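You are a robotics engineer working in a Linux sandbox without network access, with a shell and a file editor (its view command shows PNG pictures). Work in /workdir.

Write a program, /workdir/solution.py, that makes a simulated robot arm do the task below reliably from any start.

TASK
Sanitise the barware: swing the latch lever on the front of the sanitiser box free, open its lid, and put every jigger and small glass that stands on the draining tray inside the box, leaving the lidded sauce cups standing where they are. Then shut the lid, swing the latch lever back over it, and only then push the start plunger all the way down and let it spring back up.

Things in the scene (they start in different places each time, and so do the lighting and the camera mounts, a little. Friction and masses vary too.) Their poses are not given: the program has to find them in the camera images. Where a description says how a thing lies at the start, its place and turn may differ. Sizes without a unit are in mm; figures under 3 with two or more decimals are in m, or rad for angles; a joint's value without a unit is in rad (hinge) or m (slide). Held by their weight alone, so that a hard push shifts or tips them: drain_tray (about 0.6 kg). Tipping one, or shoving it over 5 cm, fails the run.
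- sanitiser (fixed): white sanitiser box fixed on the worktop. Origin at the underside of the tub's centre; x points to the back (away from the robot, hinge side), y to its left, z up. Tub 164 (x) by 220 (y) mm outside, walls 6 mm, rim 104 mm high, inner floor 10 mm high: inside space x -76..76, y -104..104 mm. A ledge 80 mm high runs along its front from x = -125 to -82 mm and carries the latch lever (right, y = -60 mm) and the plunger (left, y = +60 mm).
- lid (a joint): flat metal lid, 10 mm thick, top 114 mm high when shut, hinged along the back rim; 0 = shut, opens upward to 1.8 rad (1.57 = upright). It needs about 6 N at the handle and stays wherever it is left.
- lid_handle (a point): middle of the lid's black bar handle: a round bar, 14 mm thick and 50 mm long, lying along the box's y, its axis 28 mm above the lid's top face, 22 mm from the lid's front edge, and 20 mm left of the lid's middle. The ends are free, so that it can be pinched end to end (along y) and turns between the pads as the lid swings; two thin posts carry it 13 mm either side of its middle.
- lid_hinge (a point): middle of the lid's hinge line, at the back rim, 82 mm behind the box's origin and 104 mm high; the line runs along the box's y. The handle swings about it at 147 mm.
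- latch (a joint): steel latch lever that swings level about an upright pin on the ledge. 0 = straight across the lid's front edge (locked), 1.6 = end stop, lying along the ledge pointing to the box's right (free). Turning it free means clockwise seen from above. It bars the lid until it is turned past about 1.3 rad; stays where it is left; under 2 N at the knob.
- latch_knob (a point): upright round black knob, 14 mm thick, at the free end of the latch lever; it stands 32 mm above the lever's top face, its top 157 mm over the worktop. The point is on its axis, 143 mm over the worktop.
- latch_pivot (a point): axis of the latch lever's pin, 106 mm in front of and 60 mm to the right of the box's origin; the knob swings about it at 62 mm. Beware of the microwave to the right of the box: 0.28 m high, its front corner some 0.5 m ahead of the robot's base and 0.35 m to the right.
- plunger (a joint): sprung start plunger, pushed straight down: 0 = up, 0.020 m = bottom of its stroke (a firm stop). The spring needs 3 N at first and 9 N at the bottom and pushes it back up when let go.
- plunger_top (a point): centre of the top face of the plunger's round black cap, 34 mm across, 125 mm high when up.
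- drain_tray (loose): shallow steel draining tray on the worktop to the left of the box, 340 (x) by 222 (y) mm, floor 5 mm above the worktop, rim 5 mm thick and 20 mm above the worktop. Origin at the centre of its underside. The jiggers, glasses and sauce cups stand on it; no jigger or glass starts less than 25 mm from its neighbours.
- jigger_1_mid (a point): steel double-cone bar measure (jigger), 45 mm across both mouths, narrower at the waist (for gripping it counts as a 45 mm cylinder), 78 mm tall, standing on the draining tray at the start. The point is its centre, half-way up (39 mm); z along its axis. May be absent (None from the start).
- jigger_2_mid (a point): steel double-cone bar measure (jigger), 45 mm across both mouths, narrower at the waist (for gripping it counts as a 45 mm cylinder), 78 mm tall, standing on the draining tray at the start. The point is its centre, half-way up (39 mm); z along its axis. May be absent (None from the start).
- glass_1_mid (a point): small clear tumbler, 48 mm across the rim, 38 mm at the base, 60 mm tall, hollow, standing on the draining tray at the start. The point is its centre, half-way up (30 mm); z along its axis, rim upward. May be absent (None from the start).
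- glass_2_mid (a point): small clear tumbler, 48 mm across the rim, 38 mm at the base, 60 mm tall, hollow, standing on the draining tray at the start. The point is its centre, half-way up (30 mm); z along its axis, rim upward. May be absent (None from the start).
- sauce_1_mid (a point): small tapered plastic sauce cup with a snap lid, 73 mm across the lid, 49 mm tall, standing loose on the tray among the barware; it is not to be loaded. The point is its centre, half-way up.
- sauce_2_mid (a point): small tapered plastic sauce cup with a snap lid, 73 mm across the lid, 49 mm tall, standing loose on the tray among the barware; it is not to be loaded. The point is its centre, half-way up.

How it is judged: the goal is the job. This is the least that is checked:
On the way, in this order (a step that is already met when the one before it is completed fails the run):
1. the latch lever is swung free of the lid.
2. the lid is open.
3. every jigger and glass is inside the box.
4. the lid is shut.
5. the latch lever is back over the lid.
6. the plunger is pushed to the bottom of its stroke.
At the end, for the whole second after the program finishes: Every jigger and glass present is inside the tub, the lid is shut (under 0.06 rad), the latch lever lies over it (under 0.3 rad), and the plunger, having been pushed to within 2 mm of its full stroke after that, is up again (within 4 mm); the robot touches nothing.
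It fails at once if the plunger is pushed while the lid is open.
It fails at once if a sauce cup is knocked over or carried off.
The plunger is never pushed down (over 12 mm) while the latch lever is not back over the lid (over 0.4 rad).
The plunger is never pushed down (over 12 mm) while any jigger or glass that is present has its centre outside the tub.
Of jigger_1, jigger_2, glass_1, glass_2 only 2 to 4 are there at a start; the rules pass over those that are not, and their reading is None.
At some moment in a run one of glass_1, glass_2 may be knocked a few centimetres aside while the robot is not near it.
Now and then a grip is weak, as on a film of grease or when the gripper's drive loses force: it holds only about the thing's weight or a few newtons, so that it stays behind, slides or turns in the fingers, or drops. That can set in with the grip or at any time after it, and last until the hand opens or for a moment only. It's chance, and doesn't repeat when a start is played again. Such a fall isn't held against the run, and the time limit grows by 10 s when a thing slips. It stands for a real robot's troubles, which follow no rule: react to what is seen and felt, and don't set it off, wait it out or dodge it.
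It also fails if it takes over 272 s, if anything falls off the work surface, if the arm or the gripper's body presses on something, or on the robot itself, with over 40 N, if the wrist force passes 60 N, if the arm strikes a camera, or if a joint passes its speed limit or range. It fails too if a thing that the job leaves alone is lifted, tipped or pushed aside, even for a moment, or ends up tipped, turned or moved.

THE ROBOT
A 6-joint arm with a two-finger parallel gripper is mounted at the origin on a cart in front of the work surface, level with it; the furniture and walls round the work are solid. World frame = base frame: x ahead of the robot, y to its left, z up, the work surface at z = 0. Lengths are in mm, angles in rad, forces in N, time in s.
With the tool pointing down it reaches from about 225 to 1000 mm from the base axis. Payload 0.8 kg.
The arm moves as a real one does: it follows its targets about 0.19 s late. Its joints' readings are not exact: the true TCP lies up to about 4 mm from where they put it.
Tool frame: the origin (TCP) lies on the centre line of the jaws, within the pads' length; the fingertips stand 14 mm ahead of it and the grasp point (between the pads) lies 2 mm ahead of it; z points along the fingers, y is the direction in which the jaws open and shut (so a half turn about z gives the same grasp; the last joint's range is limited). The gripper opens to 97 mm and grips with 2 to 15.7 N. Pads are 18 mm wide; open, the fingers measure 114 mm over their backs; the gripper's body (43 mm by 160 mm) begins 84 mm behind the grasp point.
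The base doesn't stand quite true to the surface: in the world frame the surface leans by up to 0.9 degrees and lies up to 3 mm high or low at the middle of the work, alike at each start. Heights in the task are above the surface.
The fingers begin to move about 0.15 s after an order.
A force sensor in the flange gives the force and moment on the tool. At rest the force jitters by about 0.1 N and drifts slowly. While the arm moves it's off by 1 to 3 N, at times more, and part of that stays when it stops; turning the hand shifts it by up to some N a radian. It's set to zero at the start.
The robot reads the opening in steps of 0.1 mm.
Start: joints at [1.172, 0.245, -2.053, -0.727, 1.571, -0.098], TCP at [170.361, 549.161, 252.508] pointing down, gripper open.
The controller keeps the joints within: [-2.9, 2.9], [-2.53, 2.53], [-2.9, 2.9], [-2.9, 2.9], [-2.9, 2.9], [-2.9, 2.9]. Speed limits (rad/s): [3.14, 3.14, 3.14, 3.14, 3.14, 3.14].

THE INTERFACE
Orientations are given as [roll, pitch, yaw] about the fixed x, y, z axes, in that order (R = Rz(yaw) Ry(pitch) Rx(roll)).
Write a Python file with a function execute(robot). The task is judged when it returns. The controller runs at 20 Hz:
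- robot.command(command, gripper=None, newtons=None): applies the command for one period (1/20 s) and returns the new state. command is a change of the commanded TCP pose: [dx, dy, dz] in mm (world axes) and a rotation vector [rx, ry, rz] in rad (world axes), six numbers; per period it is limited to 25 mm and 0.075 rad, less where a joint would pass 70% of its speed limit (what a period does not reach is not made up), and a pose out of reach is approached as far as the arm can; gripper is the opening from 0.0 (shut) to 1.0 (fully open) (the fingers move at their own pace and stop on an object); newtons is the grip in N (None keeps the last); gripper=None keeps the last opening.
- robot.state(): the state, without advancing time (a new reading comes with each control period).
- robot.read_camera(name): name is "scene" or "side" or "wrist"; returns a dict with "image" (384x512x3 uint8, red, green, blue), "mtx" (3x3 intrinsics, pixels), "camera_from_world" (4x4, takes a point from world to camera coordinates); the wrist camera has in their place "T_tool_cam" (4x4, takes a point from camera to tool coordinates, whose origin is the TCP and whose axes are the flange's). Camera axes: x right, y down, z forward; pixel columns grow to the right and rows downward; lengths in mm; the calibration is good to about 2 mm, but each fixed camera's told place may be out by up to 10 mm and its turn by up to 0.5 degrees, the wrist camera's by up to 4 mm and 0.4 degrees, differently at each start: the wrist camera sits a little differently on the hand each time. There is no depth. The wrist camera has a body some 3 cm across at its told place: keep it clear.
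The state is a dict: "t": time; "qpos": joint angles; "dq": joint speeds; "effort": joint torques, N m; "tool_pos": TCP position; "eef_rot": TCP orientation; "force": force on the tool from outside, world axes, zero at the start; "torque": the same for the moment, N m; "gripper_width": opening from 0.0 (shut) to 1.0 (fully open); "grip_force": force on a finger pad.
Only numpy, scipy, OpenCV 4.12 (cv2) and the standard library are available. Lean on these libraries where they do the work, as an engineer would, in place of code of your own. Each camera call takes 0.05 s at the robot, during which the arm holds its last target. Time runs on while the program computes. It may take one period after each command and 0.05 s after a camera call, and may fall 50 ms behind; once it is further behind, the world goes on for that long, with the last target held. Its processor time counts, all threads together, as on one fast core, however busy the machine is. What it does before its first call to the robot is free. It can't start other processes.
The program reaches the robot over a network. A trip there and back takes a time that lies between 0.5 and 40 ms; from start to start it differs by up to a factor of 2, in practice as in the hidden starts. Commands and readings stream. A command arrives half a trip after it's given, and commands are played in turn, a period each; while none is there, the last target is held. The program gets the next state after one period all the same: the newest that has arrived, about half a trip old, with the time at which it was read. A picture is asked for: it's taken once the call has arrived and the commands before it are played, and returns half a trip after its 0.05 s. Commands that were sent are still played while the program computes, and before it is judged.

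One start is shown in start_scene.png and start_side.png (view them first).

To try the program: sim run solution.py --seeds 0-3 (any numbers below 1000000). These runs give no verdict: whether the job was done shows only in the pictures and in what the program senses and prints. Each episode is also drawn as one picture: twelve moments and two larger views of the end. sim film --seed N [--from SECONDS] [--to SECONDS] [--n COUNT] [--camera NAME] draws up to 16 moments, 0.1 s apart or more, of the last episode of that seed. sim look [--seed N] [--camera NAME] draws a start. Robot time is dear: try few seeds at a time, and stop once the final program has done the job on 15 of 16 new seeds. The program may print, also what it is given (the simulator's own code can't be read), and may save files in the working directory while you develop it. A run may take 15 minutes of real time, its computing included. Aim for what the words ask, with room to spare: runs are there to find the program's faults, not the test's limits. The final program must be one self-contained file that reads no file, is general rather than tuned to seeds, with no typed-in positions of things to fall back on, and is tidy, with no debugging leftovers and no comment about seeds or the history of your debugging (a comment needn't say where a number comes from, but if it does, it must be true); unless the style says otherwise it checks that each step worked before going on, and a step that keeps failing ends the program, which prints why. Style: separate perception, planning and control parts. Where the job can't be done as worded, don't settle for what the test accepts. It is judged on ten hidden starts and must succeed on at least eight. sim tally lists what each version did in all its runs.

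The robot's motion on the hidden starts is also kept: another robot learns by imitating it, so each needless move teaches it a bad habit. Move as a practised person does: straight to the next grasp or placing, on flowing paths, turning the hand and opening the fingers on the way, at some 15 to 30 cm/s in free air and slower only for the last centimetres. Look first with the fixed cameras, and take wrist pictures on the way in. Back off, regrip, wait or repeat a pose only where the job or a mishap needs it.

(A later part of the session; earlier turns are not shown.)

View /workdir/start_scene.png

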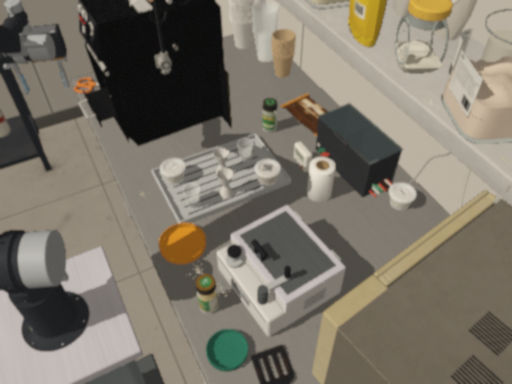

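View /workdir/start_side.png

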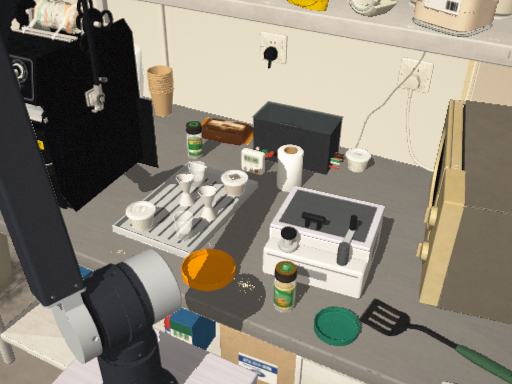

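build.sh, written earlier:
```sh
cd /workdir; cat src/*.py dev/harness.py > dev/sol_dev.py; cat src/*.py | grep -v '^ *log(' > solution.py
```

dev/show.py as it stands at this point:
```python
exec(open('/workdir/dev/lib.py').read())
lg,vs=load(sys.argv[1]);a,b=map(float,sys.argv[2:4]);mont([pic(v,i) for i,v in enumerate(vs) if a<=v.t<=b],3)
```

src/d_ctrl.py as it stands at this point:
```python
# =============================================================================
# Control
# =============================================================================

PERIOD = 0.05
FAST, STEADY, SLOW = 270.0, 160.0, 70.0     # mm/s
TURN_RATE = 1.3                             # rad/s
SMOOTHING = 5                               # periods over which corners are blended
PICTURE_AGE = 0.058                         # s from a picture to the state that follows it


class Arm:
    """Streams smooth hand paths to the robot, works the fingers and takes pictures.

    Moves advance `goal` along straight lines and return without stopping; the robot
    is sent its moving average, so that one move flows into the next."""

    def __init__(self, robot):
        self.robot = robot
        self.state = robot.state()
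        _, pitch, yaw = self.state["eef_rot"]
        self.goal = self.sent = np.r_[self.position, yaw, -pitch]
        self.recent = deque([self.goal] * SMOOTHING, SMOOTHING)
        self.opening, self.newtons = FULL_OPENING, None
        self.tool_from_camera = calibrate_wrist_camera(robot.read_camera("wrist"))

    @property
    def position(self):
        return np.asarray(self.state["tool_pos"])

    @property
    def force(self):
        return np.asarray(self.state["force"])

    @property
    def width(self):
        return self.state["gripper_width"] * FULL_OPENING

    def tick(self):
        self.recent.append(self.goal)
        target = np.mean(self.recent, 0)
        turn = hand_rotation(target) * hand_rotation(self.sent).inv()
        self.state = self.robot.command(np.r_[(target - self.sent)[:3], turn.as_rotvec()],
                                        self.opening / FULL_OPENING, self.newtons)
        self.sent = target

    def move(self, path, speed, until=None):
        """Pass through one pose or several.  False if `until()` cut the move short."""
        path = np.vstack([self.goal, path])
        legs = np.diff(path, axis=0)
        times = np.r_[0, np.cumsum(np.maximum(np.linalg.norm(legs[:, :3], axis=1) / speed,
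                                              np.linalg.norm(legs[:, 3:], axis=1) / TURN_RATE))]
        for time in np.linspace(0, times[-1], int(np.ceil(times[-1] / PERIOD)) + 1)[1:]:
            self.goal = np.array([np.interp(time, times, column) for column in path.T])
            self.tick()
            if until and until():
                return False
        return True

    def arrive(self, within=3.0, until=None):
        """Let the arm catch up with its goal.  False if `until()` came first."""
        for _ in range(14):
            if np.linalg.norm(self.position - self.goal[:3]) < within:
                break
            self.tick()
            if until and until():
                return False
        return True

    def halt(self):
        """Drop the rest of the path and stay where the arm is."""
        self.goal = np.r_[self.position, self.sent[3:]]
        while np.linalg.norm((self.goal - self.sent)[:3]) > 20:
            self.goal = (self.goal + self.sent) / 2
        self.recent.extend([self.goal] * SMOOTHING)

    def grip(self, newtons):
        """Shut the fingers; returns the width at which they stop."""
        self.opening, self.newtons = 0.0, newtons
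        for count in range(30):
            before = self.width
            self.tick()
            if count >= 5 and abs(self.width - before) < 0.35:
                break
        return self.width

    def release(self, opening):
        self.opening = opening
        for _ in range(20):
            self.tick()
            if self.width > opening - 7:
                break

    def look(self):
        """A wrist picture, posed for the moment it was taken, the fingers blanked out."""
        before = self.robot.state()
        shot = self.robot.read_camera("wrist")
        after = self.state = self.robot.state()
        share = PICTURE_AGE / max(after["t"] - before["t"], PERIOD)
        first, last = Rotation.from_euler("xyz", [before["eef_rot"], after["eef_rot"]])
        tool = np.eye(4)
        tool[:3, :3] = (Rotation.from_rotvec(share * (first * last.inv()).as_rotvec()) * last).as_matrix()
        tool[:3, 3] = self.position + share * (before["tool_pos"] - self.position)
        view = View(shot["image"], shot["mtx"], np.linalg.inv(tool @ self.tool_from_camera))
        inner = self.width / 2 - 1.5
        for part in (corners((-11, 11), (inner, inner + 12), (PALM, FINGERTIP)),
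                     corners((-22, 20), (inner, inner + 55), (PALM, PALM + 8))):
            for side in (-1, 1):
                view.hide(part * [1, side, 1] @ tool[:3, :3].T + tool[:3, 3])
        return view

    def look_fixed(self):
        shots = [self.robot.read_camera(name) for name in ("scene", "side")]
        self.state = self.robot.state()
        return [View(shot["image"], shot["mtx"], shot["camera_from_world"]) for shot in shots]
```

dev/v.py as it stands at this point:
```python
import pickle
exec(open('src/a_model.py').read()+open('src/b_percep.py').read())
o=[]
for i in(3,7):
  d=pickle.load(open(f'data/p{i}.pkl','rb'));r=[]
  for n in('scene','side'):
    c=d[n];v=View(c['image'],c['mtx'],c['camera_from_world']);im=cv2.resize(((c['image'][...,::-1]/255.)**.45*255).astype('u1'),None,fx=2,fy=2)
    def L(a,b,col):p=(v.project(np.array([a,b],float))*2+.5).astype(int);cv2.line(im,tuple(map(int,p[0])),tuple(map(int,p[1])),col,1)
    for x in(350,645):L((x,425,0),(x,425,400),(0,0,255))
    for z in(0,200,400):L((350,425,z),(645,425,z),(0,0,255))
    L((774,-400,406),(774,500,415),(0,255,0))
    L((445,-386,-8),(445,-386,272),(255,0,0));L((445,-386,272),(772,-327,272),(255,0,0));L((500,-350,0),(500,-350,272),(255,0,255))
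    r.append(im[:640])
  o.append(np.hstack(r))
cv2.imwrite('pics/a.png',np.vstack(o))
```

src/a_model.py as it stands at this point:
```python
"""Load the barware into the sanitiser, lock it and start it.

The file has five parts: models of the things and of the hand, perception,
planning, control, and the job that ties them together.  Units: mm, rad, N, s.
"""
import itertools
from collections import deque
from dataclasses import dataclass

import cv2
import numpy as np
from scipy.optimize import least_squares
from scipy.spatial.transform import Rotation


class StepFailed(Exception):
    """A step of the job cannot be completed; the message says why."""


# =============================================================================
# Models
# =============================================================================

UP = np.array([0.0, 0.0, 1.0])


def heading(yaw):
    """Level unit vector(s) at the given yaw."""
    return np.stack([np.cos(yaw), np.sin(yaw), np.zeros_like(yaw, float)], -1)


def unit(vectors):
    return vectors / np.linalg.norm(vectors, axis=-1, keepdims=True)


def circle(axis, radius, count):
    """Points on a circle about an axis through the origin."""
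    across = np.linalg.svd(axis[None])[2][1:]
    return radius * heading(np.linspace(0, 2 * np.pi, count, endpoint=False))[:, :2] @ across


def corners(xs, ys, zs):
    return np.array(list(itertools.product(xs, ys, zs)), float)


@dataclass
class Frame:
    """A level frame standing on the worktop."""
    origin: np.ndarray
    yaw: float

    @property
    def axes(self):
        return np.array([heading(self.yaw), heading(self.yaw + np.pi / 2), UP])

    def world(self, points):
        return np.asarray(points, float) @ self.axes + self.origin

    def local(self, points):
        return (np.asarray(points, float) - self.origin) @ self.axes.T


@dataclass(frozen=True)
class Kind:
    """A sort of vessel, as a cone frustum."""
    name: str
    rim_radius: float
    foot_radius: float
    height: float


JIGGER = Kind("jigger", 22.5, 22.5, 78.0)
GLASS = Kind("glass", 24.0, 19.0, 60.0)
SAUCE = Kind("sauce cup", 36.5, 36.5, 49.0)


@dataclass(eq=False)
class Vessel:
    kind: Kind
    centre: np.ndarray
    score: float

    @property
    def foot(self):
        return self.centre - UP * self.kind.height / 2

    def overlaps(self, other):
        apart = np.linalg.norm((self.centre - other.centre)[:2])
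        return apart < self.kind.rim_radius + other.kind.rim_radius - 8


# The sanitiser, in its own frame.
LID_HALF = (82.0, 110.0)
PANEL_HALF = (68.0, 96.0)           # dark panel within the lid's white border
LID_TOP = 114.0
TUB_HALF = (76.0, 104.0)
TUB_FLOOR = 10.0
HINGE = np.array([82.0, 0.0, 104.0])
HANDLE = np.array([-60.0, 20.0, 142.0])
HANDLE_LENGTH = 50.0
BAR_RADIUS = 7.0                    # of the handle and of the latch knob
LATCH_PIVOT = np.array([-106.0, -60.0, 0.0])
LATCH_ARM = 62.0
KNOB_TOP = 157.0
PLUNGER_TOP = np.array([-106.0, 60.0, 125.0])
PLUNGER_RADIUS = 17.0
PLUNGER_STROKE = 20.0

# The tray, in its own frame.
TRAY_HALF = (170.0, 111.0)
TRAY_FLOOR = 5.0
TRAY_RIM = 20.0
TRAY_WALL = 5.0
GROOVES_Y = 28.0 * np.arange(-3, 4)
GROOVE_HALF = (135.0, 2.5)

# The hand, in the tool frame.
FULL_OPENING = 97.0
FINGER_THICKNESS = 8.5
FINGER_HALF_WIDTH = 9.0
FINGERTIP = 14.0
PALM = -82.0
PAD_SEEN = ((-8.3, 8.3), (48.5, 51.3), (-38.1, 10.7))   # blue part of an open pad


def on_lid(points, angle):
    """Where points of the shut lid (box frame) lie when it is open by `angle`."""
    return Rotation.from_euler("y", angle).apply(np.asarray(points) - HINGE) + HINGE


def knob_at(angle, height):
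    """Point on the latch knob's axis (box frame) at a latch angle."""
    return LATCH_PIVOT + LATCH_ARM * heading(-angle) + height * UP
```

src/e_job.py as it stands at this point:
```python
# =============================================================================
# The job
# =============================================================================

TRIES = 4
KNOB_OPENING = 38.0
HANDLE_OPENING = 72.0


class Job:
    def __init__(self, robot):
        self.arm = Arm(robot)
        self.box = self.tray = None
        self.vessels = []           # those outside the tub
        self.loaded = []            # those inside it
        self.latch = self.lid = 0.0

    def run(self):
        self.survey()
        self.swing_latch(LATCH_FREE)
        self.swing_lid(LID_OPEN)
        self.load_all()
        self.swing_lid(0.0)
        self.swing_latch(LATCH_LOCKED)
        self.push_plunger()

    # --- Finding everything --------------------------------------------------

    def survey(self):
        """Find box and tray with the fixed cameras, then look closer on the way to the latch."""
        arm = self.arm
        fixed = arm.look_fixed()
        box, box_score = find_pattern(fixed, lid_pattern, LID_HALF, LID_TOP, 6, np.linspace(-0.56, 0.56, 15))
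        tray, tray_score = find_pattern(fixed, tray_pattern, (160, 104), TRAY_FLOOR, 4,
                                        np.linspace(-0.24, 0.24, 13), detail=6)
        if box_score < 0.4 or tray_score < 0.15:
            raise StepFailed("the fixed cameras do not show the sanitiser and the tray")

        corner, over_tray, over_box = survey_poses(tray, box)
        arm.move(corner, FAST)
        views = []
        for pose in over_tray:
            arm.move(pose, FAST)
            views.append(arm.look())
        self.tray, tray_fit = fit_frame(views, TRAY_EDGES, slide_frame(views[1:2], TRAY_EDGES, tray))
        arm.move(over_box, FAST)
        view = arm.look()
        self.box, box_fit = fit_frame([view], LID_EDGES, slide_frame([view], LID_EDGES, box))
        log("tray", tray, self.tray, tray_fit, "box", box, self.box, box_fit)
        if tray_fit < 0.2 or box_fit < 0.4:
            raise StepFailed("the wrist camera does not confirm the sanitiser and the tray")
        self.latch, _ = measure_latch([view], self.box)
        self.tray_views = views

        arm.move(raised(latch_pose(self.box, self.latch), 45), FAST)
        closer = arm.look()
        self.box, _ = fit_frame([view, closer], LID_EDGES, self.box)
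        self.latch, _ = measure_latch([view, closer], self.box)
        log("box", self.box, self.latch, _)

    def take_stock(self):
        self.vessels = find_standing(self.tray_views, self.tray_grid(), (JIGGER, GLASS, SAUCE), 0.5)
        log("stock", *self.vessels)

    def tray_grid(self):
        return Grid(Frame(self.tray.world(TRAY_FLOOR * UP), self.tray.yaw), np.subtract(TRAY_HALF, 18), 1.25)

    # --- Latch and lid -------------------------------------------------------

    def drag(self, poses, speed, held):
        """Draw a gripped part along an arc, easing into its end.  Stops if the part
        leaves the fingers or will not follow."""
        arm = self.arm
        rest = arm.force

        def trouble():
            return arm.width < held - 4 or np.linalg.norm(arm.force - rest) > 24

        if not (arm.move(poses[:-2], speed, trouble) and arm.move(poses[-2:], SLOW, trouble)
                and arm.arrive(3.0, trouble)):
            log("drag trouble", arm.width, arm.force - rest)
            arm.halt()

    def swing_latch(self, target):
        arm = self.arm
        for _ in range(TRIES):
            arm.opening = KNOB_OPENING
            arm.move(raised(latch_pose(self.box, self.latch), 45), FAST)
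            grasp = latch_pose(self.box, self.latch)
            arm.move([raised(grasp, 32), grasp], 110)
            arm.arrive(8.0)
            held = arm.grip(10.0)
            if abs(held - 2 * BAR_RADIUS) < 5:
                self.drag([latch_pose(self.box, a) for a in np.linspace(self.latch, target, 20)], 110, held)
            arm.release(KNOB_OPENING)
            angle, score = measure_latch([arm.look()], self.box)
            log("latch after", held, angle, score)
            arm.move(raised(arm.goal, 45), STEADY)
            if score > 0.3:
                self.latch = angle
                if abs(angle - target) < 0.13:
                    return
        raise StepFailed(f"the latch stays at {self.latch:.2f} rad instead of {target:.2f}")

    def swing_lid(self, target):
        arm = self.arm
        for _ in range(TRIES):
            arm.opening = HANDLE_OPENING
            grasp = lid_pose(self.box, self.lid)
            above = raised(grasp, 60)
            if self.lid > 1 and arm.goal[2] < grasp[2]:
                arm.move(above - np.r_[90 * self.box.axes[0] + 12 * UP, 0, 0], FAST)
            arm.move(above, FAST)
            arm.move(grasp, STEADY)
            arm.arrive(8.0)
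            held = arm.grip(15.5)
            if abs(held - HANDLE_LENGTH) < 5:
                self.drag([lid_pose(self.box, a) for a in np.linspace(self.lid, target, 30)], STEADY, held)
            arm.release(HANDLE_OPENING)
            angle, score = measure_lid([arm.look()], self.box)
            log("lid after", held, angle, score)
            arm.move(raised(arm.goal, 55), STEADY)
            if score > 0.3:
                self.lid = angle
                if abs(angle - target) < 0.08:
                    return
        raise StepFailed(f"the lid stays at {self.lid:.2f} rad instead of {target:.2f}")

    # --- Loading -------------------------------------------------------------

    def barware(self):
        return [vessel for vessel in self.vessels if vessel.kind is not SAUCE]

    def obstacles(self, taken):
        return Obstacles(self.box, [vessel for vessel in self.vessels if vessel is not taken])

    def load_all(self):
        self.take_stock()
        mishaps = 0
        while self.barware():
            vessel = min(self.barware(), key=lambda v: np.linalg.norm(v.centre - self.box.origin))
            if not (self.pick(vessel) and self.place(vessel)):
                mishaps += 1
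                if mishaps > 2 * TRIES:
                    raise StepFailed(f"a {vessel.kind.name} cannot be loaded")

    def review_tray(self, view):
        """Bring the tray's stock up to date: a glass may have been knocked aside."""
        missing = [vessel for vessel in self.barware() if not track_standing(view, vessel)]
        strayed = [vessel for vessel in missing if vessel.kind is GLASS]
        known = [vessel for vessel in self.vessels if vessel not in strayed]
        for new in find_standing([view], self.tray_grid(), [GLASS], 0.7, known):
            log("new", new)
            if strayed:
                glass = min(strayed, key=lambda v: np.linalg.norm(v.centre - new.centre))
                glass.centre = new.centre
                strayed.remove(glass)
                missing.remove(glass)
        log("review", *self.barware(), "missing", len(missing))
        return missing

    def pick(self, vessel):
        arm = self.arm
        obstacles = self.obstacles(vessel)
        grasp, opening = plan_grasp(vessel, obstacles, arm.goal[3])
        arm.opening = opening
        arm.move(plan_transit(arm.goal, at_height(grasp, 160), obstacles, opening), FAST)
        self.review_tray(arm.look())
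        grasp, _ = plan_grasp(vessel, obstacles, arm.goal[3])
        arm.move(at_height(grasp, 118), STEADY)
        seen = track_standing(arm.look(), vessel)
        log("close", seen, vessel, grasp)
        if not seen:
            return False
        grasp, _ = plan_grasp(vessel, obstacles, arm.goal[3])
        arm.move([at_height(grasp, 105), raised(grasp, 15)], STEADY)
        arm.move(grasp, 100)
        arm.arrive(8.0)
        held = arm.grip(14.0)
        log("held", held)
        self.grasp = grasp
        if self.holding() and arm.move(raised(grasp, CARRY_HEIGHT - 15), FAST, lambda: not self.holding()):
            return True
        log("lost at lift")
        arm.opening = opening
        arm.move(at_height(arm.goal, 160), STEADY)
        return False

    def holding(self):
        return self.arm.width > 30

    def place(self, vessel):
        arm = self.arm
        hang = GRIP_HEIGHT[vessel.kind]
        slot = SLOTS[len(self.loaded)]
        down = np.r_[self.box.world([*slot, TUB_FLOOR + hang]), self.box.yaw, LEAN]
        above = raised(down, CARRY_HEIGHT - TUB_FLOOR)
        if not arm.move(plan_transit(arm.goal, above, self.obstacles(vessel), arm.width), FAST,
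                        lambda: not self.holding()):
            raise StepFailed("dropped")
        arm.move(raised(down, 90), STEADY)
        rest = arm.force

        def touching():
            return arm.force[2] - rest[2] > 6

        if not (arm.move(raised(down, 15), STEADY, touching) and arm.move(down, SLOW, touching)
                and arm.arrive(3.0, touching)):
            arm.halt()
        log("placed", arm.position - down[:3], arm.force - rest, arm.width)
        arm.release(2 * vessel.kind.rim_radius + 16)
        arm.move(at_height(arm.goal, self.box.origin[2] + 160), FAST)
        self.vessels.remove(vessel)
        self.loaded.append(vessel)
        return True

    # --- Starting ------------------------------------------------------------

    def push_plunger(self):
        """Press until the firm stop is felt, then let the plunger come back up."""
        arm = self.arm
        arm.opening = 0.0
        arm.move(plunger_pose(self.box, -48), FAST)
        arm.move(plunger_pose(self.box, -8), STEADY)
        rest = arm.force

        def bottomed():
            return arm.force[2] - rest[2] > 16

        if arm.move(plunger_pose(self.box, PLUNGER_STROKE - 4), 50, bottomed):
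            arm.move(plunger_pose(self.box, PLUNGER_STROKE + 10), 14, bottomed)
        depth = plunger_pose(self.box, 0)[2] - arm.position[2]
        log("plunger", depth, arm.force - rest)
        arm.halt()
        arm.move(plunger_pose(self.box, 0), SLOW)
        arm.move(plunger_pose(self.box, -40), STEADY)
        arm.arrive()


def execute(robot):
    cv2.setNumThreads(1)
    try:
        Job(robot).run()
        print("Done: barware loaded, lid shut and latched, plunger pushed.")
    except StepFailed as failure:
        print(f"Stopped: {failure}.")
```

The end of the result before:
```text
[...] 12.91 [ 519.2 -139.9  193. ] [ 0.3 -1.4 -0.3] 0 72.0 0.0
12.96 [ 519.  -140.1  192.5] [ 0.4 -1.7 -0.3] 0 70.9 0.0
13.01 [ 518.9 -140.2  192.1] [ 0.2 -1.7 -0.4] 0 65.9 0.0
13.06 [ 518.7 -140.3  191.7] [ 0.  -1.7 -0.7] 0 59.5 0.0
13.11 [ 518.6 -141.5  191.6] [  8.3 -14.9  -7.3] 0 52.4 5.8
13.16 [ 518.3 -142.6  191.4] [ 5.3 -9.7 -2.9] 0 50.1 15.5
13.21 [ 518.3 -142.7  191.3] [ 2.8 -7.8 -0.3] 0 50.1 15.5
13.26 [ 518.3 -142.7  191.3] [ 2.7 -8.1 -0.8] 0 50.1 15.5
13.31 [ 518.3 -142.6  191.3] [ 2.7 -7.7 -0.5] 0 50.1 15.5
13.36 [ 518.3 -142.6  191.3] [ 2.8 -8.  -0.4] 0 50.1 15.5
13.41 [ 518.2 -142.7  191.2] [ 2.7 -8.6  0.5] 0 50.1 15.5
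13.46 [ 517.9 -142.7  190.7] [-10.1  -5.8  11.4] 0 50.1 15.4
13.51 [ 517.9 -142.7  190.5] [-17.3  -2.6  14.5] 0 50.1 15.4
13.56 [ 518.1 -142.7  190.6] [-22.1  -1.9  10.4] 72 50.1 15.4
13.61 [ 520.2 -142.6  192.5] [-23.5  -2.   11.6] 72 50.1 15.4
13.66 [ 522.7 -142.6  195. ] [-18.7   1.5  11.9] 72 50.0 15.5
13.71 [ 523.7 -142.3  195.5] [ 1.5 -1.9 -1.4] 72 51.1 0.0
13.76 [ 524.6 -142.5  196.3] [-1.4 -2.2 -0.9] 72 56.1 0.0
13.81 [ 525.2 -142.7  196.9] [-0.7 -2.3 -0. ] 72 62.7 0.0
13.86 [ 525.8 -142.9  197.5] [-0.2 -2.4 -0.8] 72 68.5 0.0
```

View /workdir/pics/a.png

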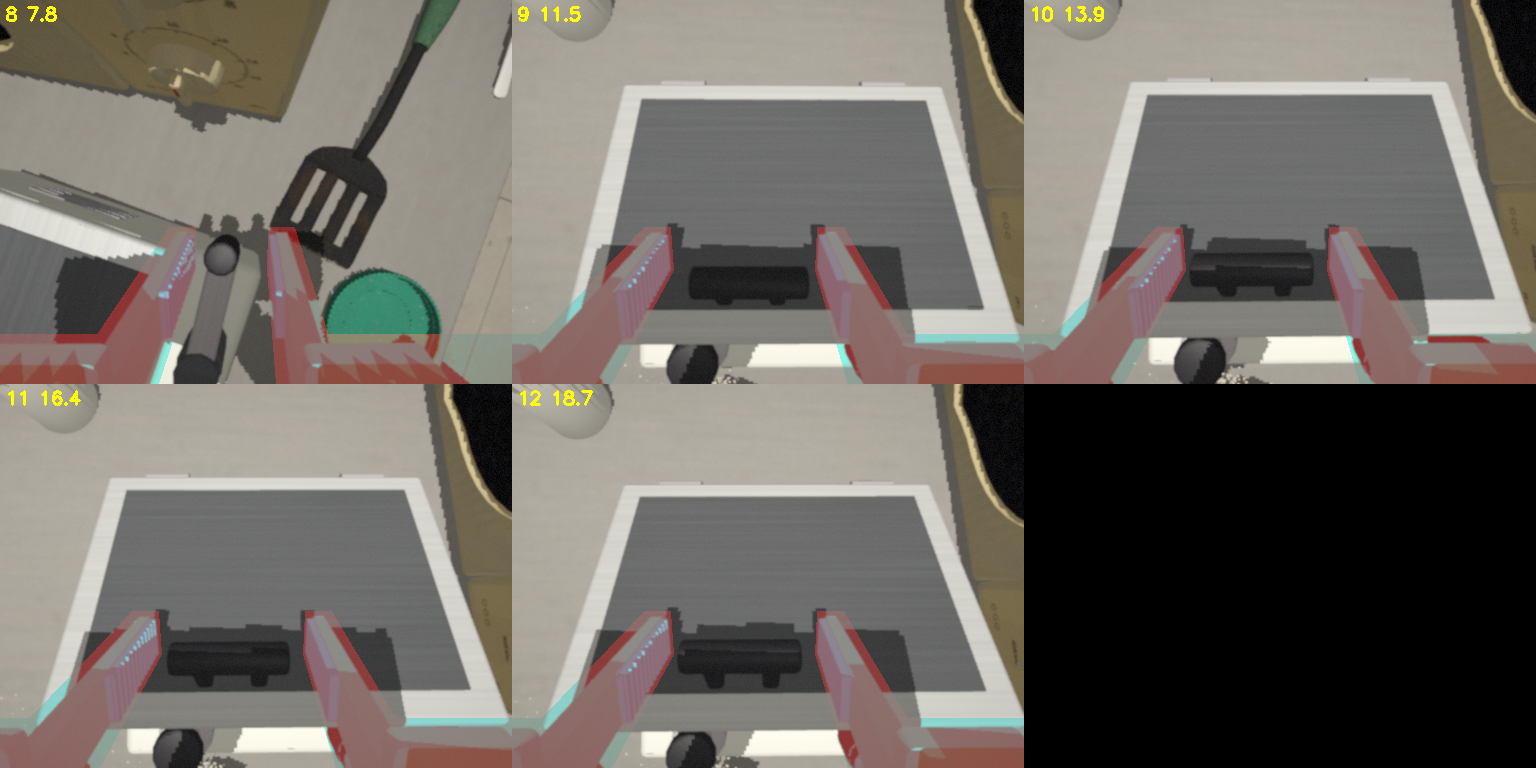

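```bash
cd /workdir; cat > dev/track.py <<'E'
exec(open('/workdir/dev/lib.py').read())
lg,vs=load(sys.argv[1])
t=np.array([s['t'] for _,_,s in lg]);P=np.array([s['tool_pos'] for _,_,s in lg]);Q=np.array([s['qpos'] for _,_,s in lg]);F=np.array([s['force'] for _,_,s in lg])
C=np.array([170.361,549.161,252.508])+np.cumsum([c[:3] for c,_,_ in lg],0)
R=[Rotation.from_euler('xyz',[np.pi,0,1.27])]
for c,_,_ in lg:R.append(Rotation.from_rotvec(c[3:])*R[-1])
def fk(q):
    a=q[1];b=a-q[2];c=b+q[3];Z=Rotation.from_euler('z',q[0])
    r=Rotation.from_euler('ZYXZ',[q[0],c-np.pi/2,q[4]-np.pi/2,-q[5]])*Rotation.from_euler('x',np.pi)
    p=np.array([490.55*np.sin(a)+408.93*np.sin(b)+147.55*np.sin(c),56.5,245.5+490.55*np.cos(a)+408.93*np.cos(b)+147.55*np.cos(c)])
    return Z.apply(p)+r.apply([0,0,197.11]),r
print(fk(Q[100])[0],P[100])
QC=np.array([least_squares(lambda q:np.r_[fk(q)[0]-c,200*(fk(q)[1]*r.inv()).as_rotvec()],q0,max_nfev=5).x for c,r,q0 in zip(C,R[1:],Q)])
def mod(X,d,tau):
    tt=np.arange(t[0],t[-1]+.01,.005);x=X[np.clip(np.searchsorted(t,tt-d+.05)-1,0,None)];from scipy.signal import lfilter;a=np.exp(-.005/tau)
    y=lfilter([1-a],[1,-a],x-x[0],axis=0)+x[0];return np.array([np.interp(t,tt,c) for c in y.T]).T
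for j in range(6):print(j,min((np.abs(mod(QC,d,tau)-Q)[:,j].mean().round(4),d,tau) for d in np.arange(.04,.24,.02) for tau in(.03,.05,.07,.1,.13,.16)))
b=min((np.abs(mod(C,d,tau)-P).mean().round(2),d,tau) for d in np.arange(.04,.24,.01) for tau in(.03,.05,.07,.1,.13,.16));print(b)
def plot(Y,s):
    im=np.full((300,1600,3),255,'u1')
    for k in range(-2,3):cv2.line(im,(0,150+50*k),(1600,150+50*k),(200,)*3)
    for k in range(int(t[-1])):cv2.putText(im,str(k),(int(k/t[-1]*1600),12),0,.4,0)
    for y,c in zip(Y.T,[(0,0,255),(0,160,0),(255,0,0)]):cv2.polylines(im,[np.c_[t/t[-1]*1600,150-y/s*50].astype('i4')],0,c)
    return im
E=Q-mod(QC,*b[1:]);mont([plot(P-mod(C,*b[1:]),3),plot(E[:,:3],.005),plot(E[:,3:],.02),plot(F,10)],1)
E
python3 dev/track.py 66179
```

View /workdir/pics/a.png

```text
Traceback (most recent call last):
  File "/workdir/dev/track.py", line 12, in <module>
    print(fk(Q[100])[0],P[100])
          ~~^^^^^^^^
  File "/workdir/dev/track.py", line 9, in fk
    r=Rotation.from_euler('ZYXZ',[q[0],c-np.pi/2,q[4]-np.pi/2,-q[5]])*Rotation.from_euler('x',np.pi)
      ~~~~~~~~~~~~~~~~~~~^^^^^^^^^^^^^^^^^^^^^^^^^^^^^^^^^^^^^^^^^^^^
  File "scipy/spatial/transform/_rotation.pyx", line 1413, in scipy.spatial.transform._rotation.Rotation.from_euler
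ValueError: Expected axis specification to be a non-empty string of upto 3 characters, got ZYXZ
```

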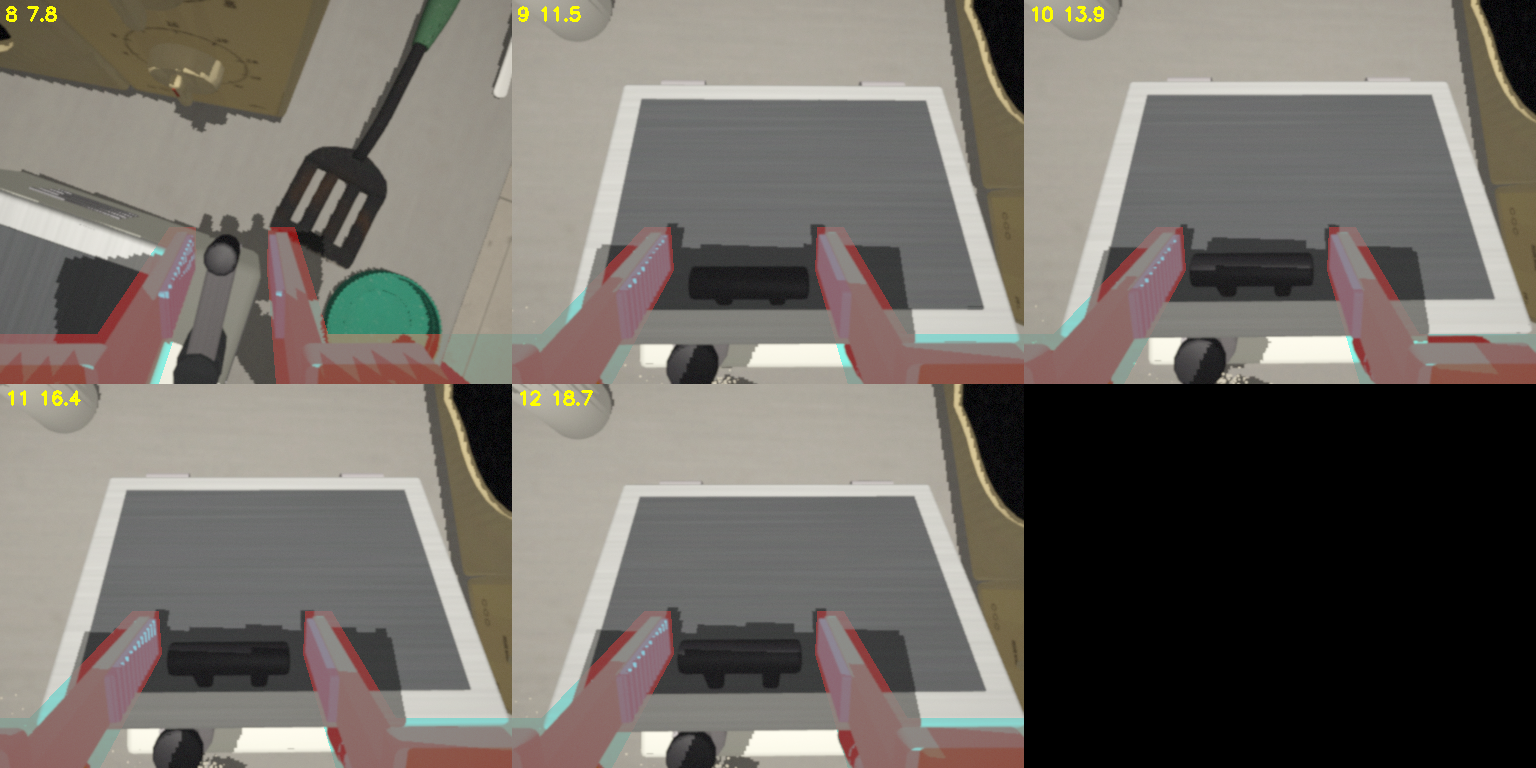

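```bash
cd /workdir; sed -i "s/Rotation.from_euler('ZYXZ',\[q\[0\],/Z*Rotation.from_euler('YXZ',[/" dev/track.py; python3 dev/track.py 66179
```

View /workdir/pics/a.png

```text
[ 507.72 -222.75  142.33] [ 507.71 -222.77  142.33]
0 (0.0027, 0.13999999999999999, 0.1)
1 (0.0032, 0.15999999999999998, 0.1)
2 (0.0031, 0.13999999999999999, 0.13)
3 (0.0022, 0.13999999999999999, 0.1)
4 (0.0018, 0.09999999999999999, 0.16)
5 (0.0016, 0.13999999999999999, 0.1)
(1.94, 0.15000000000000002, 0.1)
```

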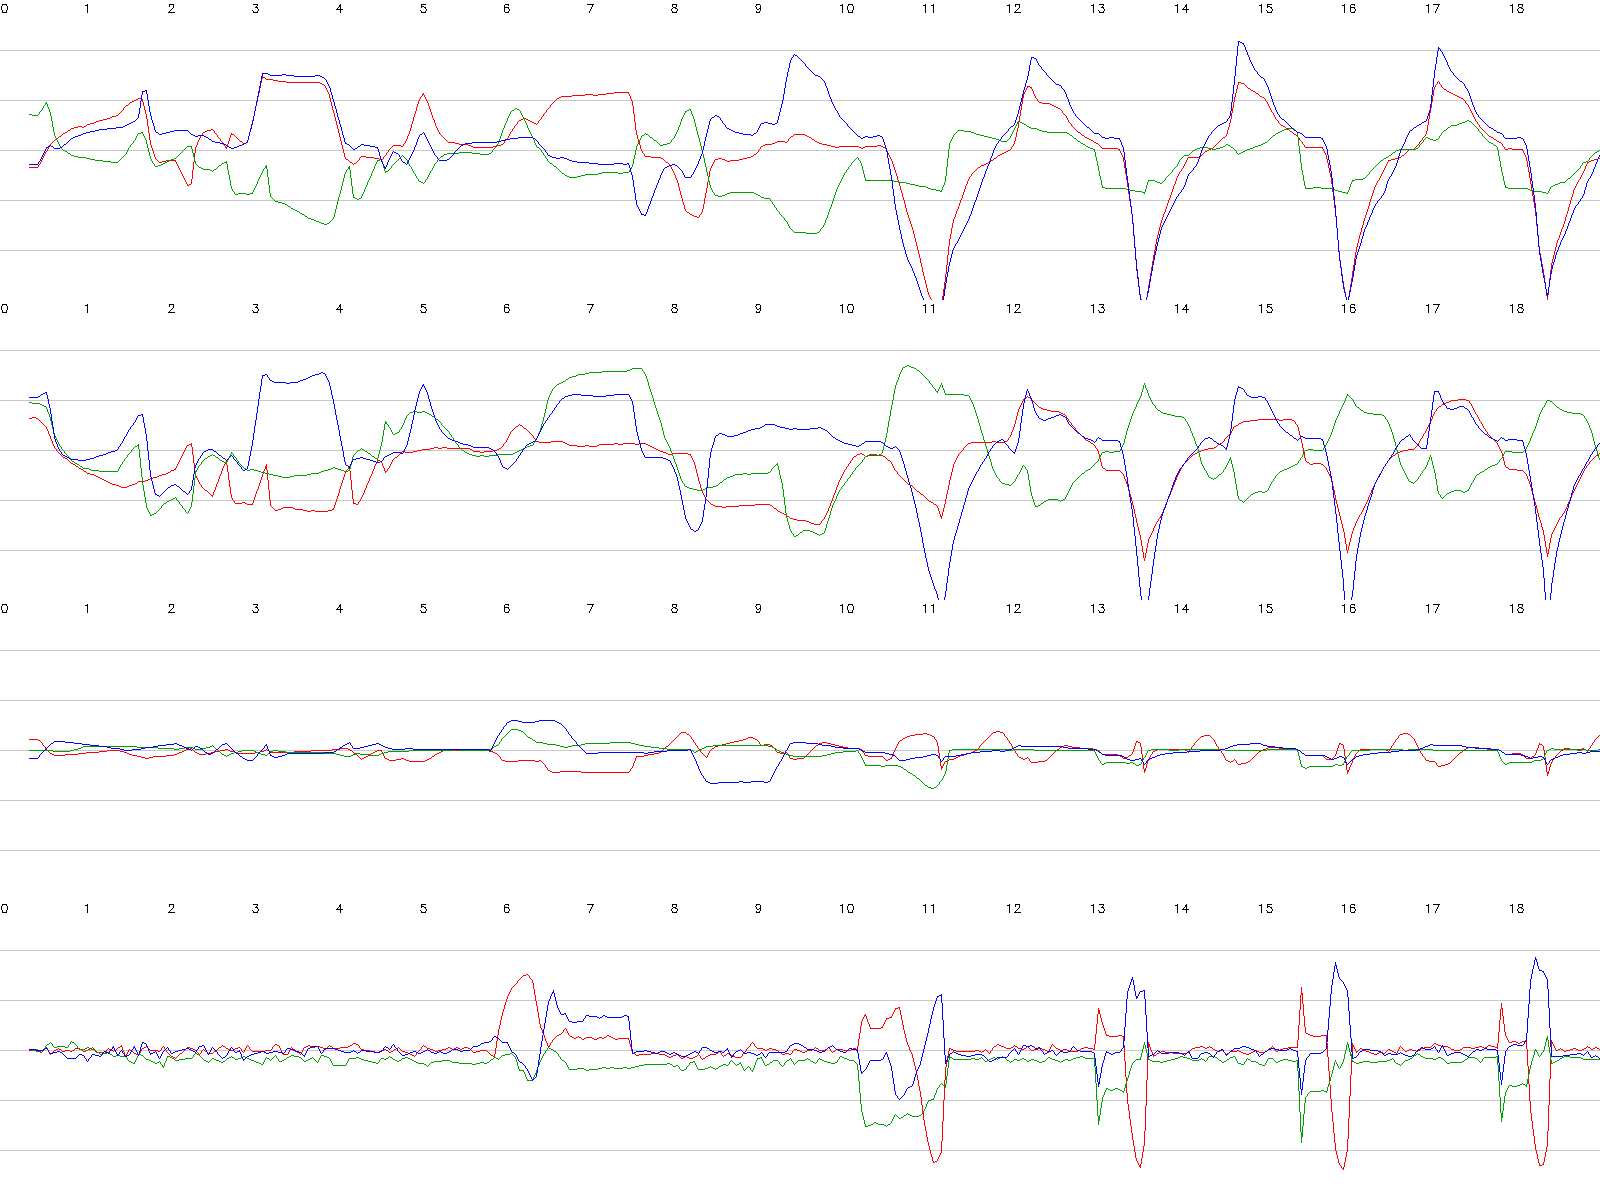

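```bash
cd /workdir; cat >> dev/track.py <<'E'
V=np.array([s['dq'] for _,_,s in lg]);free=np.convolve([s['grip_force'] for _,_,s in lg],np.ones(7),'same')<.1;free[:12]=0
for j in range(6):
    o=[]
    for d in np.arange(.06,.2,.01):
        for tau in(.03,.05,.07,.1):
            e=(mod(QC,d,tau)-Q)[free,j]
            for v0 in(.01,.02,.04,.08):
                a=np.tanh(V[free,j]/v0);f=a@e/(a@a);o.append((round((e-f*a).std(),5),round(d,2),tau,v0,round(f,4)))
    print(j,min(o))
E
python3 dev/track.py 66179 | tail -6; python3 dev/track.py 62573 | tail -6
```

```text
0 (0.00246, 0.13, 0.1, 0.02, 0.0062)
1 (0.00293, 0.15, 0.1, 0.01, 0.0011)
2 (0.00234, 0.14, 0.1, 0.02, 0.0039)
3 (0.0017, 0.14, 0.1, 0.01, 0.0008)
4 (0.00056, 0.14, 0.1, 0.02, 0.0019)
5 (0.00142, 0.14, 0.1, 0.01, 0.0013)
0 (0.00173, 0.15, 0.1, 0.01, 0.0038)
1 (0.00359, 0.16, 0.1, 0.02, 0.0032)
2 (0.00265, 0.16, 0.1, 0.02, 0.0035)
3 (0.00194, 0.15, 0.1, 0.08, 0.0022)
4 (0.00055, 0.15, 0.1, 0.01, 0.0012)
5 (0.00133, 0.15, 0.1, 0.01, 0.0018)
```

```bash
cd /workdir; python3 - <<'E'
s=open('src/d_ctrl.py').read()
s=s.replace('''PICTURE_AGE =''','''YIELD_ABOVE = 7.0                           # N; a yielding hand gives way to more than this,
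YIELD_GAIN = 0.045                          # by so many mm per N and period,
YIELD_MOST = 9.0                            # up to so many mm
PICTURE_AGE =''')
s=s.replace('''        self.tool_from_camera = cal''','''        self.rest_force, self.given = None, np.zeros(5)
        self.tool_from_camera = cal''')
s=s.replace('''        target = np.mean(self.recent, 0)
''','''        if self.rest_force is None:
            self.given *= 0.85
        elif self.load > YIELD_ABOVE:
            self.given[:3] += YIELD_GAIN * (self.load - YIELD_ABOVE) * unit(self.force - self.rest_force)
            self.given = self.given.clip(-YIELD_MOST, YIELD_MOST)
        target = np.mean(self.recent, 0) + self.given
''')
s=s.replace('''    def tick(self):''','''    @property
    def load(self):
        """The force that has come on the hand since it began to yield."""
        return np.linalg.norm(self.force - self.rest_force)

    @contextmanager
    def yielding(self):
        """While in this block, the hand gives way to what it touches."""
        self.rest_force = self.force
        try:
            yield
        finally:
            self.rest_force = None

    def tick(self):''')
s=s.replace('''within=3.0, until=None):
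        """Let the arm catch up with its goal.  False if `until()` came first."""''','''within=3.0, until=None, axes=3):
        """Let the arm catch up with its goal (axes=2: only sideways).  False if `until()` came first."""''').replace("np.linalg.norm(self.position - self.goal[:3]) < within","np.linalg.norm(self.position[:axes] - (self.goal + self.given)[:axes]) < within")
s=s.replace("        self.recent.extend([self.goal] * SMOOTHING)\n","        self.recent.extend([self.goal] * SMOOTHING)\n        self.given = np.zeros(5)\n")
open('src/d_ctrl.py','w').write(s)
s=open('src/a_model.py').read()
s=s.replace("from dataclasses","from contextlib import contextmanager\nfrom dataclasses")
open('src/a_model.py','w').write(s)
s=open('src/e_job.py').read()
i=s.index("    def drag(");j=s.index("    # --- Loading")
s=s[:i]+'''    def refine_box(self):
        """Refit the shut lid from close by, where the camera's errors count least."""
        box, fit = fit_frame([self.arm.look()], LID_EDGES, self.box)
        log("refine", box, fit)
        if fit > 0.4 and np.linalg.norm(box.origin - self.box.origin) < 7:
            self.box = box

    def drag(self, arc, thickness, newtons, speed):
        """Grip a hinged part, draw it along its arc and let go.  Lets go early if the
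        part leaves the fingers or will not follow."""
        arm = self.arm
        opening = arm.opening

        def trouble():
            return abs(arm.width - thickness) > 4 or arm.load > 36

        arm.move(arc[0], STEADY)
        arm.arrive(7.0)
        with arm.yielding():
            arm.grip(newtons)
            if trouble() or not (arm.move(arc[:2], SLOW, trouble) and arm.move(arc[2:-2], speed, trouble)
                                 and arm.move(arc[-2:], SLOW, trouble) and arm.arrive(4.0, trouble)):
                log("drag trouble", arm.width, arm.load)
                arm.halt()
            log("given", arm.given)
            arm.release(opening)

    def swing_latch(self, target):
        arm = self.arm
        for _ in range(TRIES):
            arm.opening = KNOB_OPENING
            grasp = latch_pose(self.box, self.latch)
            arm.move(raised(grasp, 45), FAST)
            arm.move(raised(grasp, 8), 120)
            if self.latch < 0.5:
                self.refine_box()
            self.drag([latch_pose(self.box, a) for a in np.linspace(self.latch, target, 20)],
                      2 * BAR_RADIUS, 10.0, 110)
            angle, score = measure_latch([arm.look()], self.box)
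            log("latch after", angle, score)
            arm.move(raised(arm.goal, 45), FAST)
            if score > 0.3:
                self.latch = angle
                if abs(angle - target) < 0.14:
                    return
        raise StepFailed(f"the latch stays at {self.latch:.2f} rad instead of {target:.2f}")

    def swing_lid(self, target):
        arm = self.arm
        for _ in range(TRIES):
            arm.opening = HANDLE_OPENING
            grasp = lid_pose(self.box, self.lid)
            above = raised(grasp, 60)
            if self.lid > 1 and arm.goal[2] < grasp[2]:
                arm.move(above - np.r_[90 * self.box.axes[0] + 12 * UP, 0, 0], FAST)
            arm.move(above, FAST)
            arm.move(raised(grasp, 8), STEADY)
            if self.lid == 0:
                self.refine_box()
            self.drag([lid_pose(self.box, a) for a in np.linspace(self.lid, target, 30)],
                      HANDLE_LENGTH, 15.5, STEADY)
            angle, score = measure_lid([arm.look()], self.box)
            log("lid after", angle, score)
            arm.move(raised(arm.goal, 55), FAST)
            if score > 0.3:
                self.lid = angle
                if abs(angle - target) < 0.08:
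                    return
        raise StepFailed(f"the lid stays at {self.lid:.2f} rad instead of {target:.2f}")

'''+s[j:]
s=s.replace("        arm.move([at_height(grasp, 105), raised(grasp, 15)], STEADY)\n","        arm.move(at_height(grasp, 100), STEADY)\n        arm.arrive(5.0, axes=2)\n        arm.move(raised(grasp, 15), STEADY)\n")
open('src/e_job.py','w').write(s)
E
sh dev/build.sh; time sim run dev/sol_dev.py --seeds 2-3
```

```text
seed 2: ran (59.43 s, 0.07 s of it while the program computed)
  peaks (forces smoothed over 0.04 s; joint_speed as a share of its limit): {'wrist_N': 31.15, 'joint_speed': 0.35}
  printed:
    3.8 tray <[528. 246.   0.] 0.000> <[522.3 229.8   2.1] -0.008> 0.77 box <[582.9 -60.    0. ] -0.160> <[583.8 -74.   -5.9] -0.174> 0.85
    4.2 box <[584.1 -73.4  -5. ] -0.174> 0.18 0.88
    4.7 refine <[585.5 -73.7  -5.8] -0.178> 0.53
    6.9 given [0.31 0.08 0.68 0.   0.  ]
    7.3 latch after 1.48 1.00
    9.0 refine <[584.  -75.2  -4.2] -0.180> 0.78
    12.1 given [-6.33 -0.07  2.58  0.    0.  ]
    12.5 lid after 1.55 0.85
    14.6 given [-0.31  0.51  0.67  0.    0.  ]
    15.1 lid after 1.63 0.83
    15.3 stock <jig [418.7 242.   46.1] 0.77 > <sau [655.3 281.2  31.6] 0.75 > <jig [537.1 203.5  46.1] 0.74 > <sau [641.9 182.6  31.6] 0.71 > <gla [421.8 166.9  37.1] 0.71 > <gla [511.5 284.9  37.1] 0.70 >
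    16.9 review <jig [418.7 242.   46.1] 0.77 > <jig [539.1 204.5  46.1] 0.78 > <gla [421.8 166.9  37.1] 0.71 > <gla [511.5 284.9  37.1] 0.70 > missing 3
    17.2 close True <jig [539.1 202.5  46.1] 0.78 > [541.09 204.12  67.07  -0.18   0.28]
    18.4 held 43.63
    21.6 placed [1.4  0.14 4.42] [-2.36  0.82  8.64] 43.63
    23.6 review <jig [418.7 242.   46.1] 0.77 > <gla [423.8 165.9  37.1] 0.77 > <gla [511.5 284.9  37.1] 0.70 > missing 2
    24.0 close True <gla [423.8 165.9  37.1] 0.70 > [425.23 164.53  53.07  -0.78   0.28]
    25.3 held 46.16
    28.1 placed [-2.66  2.8   5.79] [-2.82  0.32  9.51] 46.16
    30.2 review <jig [420.7 241.   46.1] 0.58 > <gla [513.5 283.9  37.1] 0.72 > missing 0
    30.6 close True <jig [419.7 241.   46.1] 0.81 > [422.65 240.6   67.07  -0.18   0.28]
    31.8 held 43.63
    35.1 placed [1.71 1.11 3.99] [-1.51  2.19  6.66] 43.63
    37.4 review <gla [513.5 283.9  37.1] 0.72 > missing 1
    37.8 close True <gla [512.5 284.9  37.1] 0.73 > [515.51 283.58  53.07  -0.18   0.28]
    39.1 held 45.86
    42.0 placed [-1.28  2.01  4.68] [-3.28  0.51 10.7 ] 45.86
    47.1 given [1.27 0.01 3.97 0.   0.  ]
    47.5 lid after 0.03 0.97
    50.6 drag trouble 23.44 28.77
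    50.6 given [0. 0. 0. 0. 0.]
    50.8 latch after 1.21 0.78
    53.0 drag trouble 18.67 28.69
    53.0 given [0. 0. 0. 0. 0.]
    53.2 latch after 1.21 0.66
    55.3 drag trouble 18.47 29.32
    55.3 given [0. 0. 0. 0. 0.]
    55.5 latch after 1.21 0.66
    57.6 drag trouble 18.57 28.64
    57.6 given [0. 0. 0. 0. 0.]
    57.9 latch after 1.21 0.66
    Stopped: the latch stays at 1.21 rad instead of 0.04.
    id 62573
seed 3: ran (59.95 s, 0.07 s of it while the program computed)
  peaks (forces smoothed over 0.04 s; joint_speed as a share of its limit): {'wrist_N': 27.64, 'joint_speed': 0.33}
  printed:
    4.0 tray <[524. 226.   0.] 0.000> <[520.7 232.3   3.2] -0.003> 0.71 box <[ 544. -162.    0.] 0.000> <[ 549.4 -160.3   -6.2] 0.025> 0.80
    4.4 box <[ 549.8 -160.    -5.9] 0.026> 0.03 0.93
    4.9 refine <[ 550.3 -159.9   -5.7] 0.022> 0.47
    7.2 given [2.2  0.09 0.47 0.   0.  ]
    7.6 latch after 1.44 0.68
    9.3 refine <[ 549.6 -160.9   -4.6] 0.019> 0.74
    12.4 given [-6.02 -2.39  1.83  0.    0.  ]
    12.8 lid after 1.55 0.85
    14.9 given [-0.35  0.54  0.98  0.    0.  ]
    15.3 lid after 1.63 0.86
    15.6 stock <gla [640.5 166.9  38.2] 0.77 > <sau [390.9 286.4  32.7] 0.75 > <gla [553.2 212.2  38.2] 0.74 > <jig [438.  166.3  47.2] 0.73 > <sau [643.4 286.9  32.7] 0.72 > <jig [475.8 254.9  47.2] 0.72 >
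    17.0 review <gla [642.5 164.9  38.2] 0.70 > <gla [553.2 212.2  38.2] 0.74 > <jig [438.  166.3  47.2] 0.73 > <jig [475.8 254.9  47.2] 0.72 > missing 3
    17.4 close True <gla [642.5 164.9  38.2] 0.81 > [644.52 164.92  54.17   0.02   0.28]
    18.6 held 46.06
    22.0 placed [0.76 0.31 2.29] [0.59 0.12 0.42] 45.66
    24.2 review <gla [555.2 207.2  38.2] 0.72 > <jig [438.  166.3  47.2] 0.73 > <jig [475.8 254.9  47.2] 0.72 > missing 2
    24.6 close True <jig [440.  163.3  47.2] 0.75 > [440.01 166.3   68.17   0.02   0.28]
    25.8 held 44.14
    28.8 placed [ 2.53 -0.13  6.21] [-2.56  1.57 10.32] 44.14
    30.7 review <gla [555.2 207.2  38.2] 0.72 > <jig [475.8 254.9  47.2] 0.72 > missing 2
    31.1 close True <gla [554.2 209.2  38.2] 0.85 > [557.16 207.19  54.17   0.02   0.28]
    32.3 held 46.16
    35.8 placed [3.02 0.05 4.92] [-0.15  0.47  9.41] 46.16
    38.3 review <jig [475.8 254.9  47.2] 0.72 > missing 1
    38.7 close True <jig [476.8 253.9  47.2] 0.80 > [477.79 254.93  68.17   0.02   0.28]
    39.9 held 43.73
    43.1 placed [2.46 0.88 5.52] [-0.26  2.97  7.67] 43.73
    48.0 given [ 2.03 -3.18  3.47  0.    0.  ]
    48.4 lid after 0.02 0.94
    51.5 drag trouble 21.92 25.78
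    51.5 given [0. 0. 0. 0. 0.]
    51.6 latch after 1.21 0.66
    53.8 drag trouble 18.97 25.92
    53.8 given [0. 0. 0. 0. 0.]
    54.0 latch after 1.21 0.71
    56.0 drag trouble 18.97 26.67
    56.0 given [0. 0. 0. 0. 0.]
    56.2 latch after 1.21 0.72
    58.2 drag trouble 19.18 26.79
    58.2 given [0. 0. 0. 0. 0.]
    58.4 latch after 1.21 0.73
    Stopped: the latch stays at 1.21 rad instead of 0.04.
    id 66179
seed 2 drawn, picture: /workdir/pics/film_17_2.png
seed 3 drawn, picture: /workdir/pics/film_17_3.png
2 run

real	2m27.636s
user	0m0.049s
sys	0m0.013s
```

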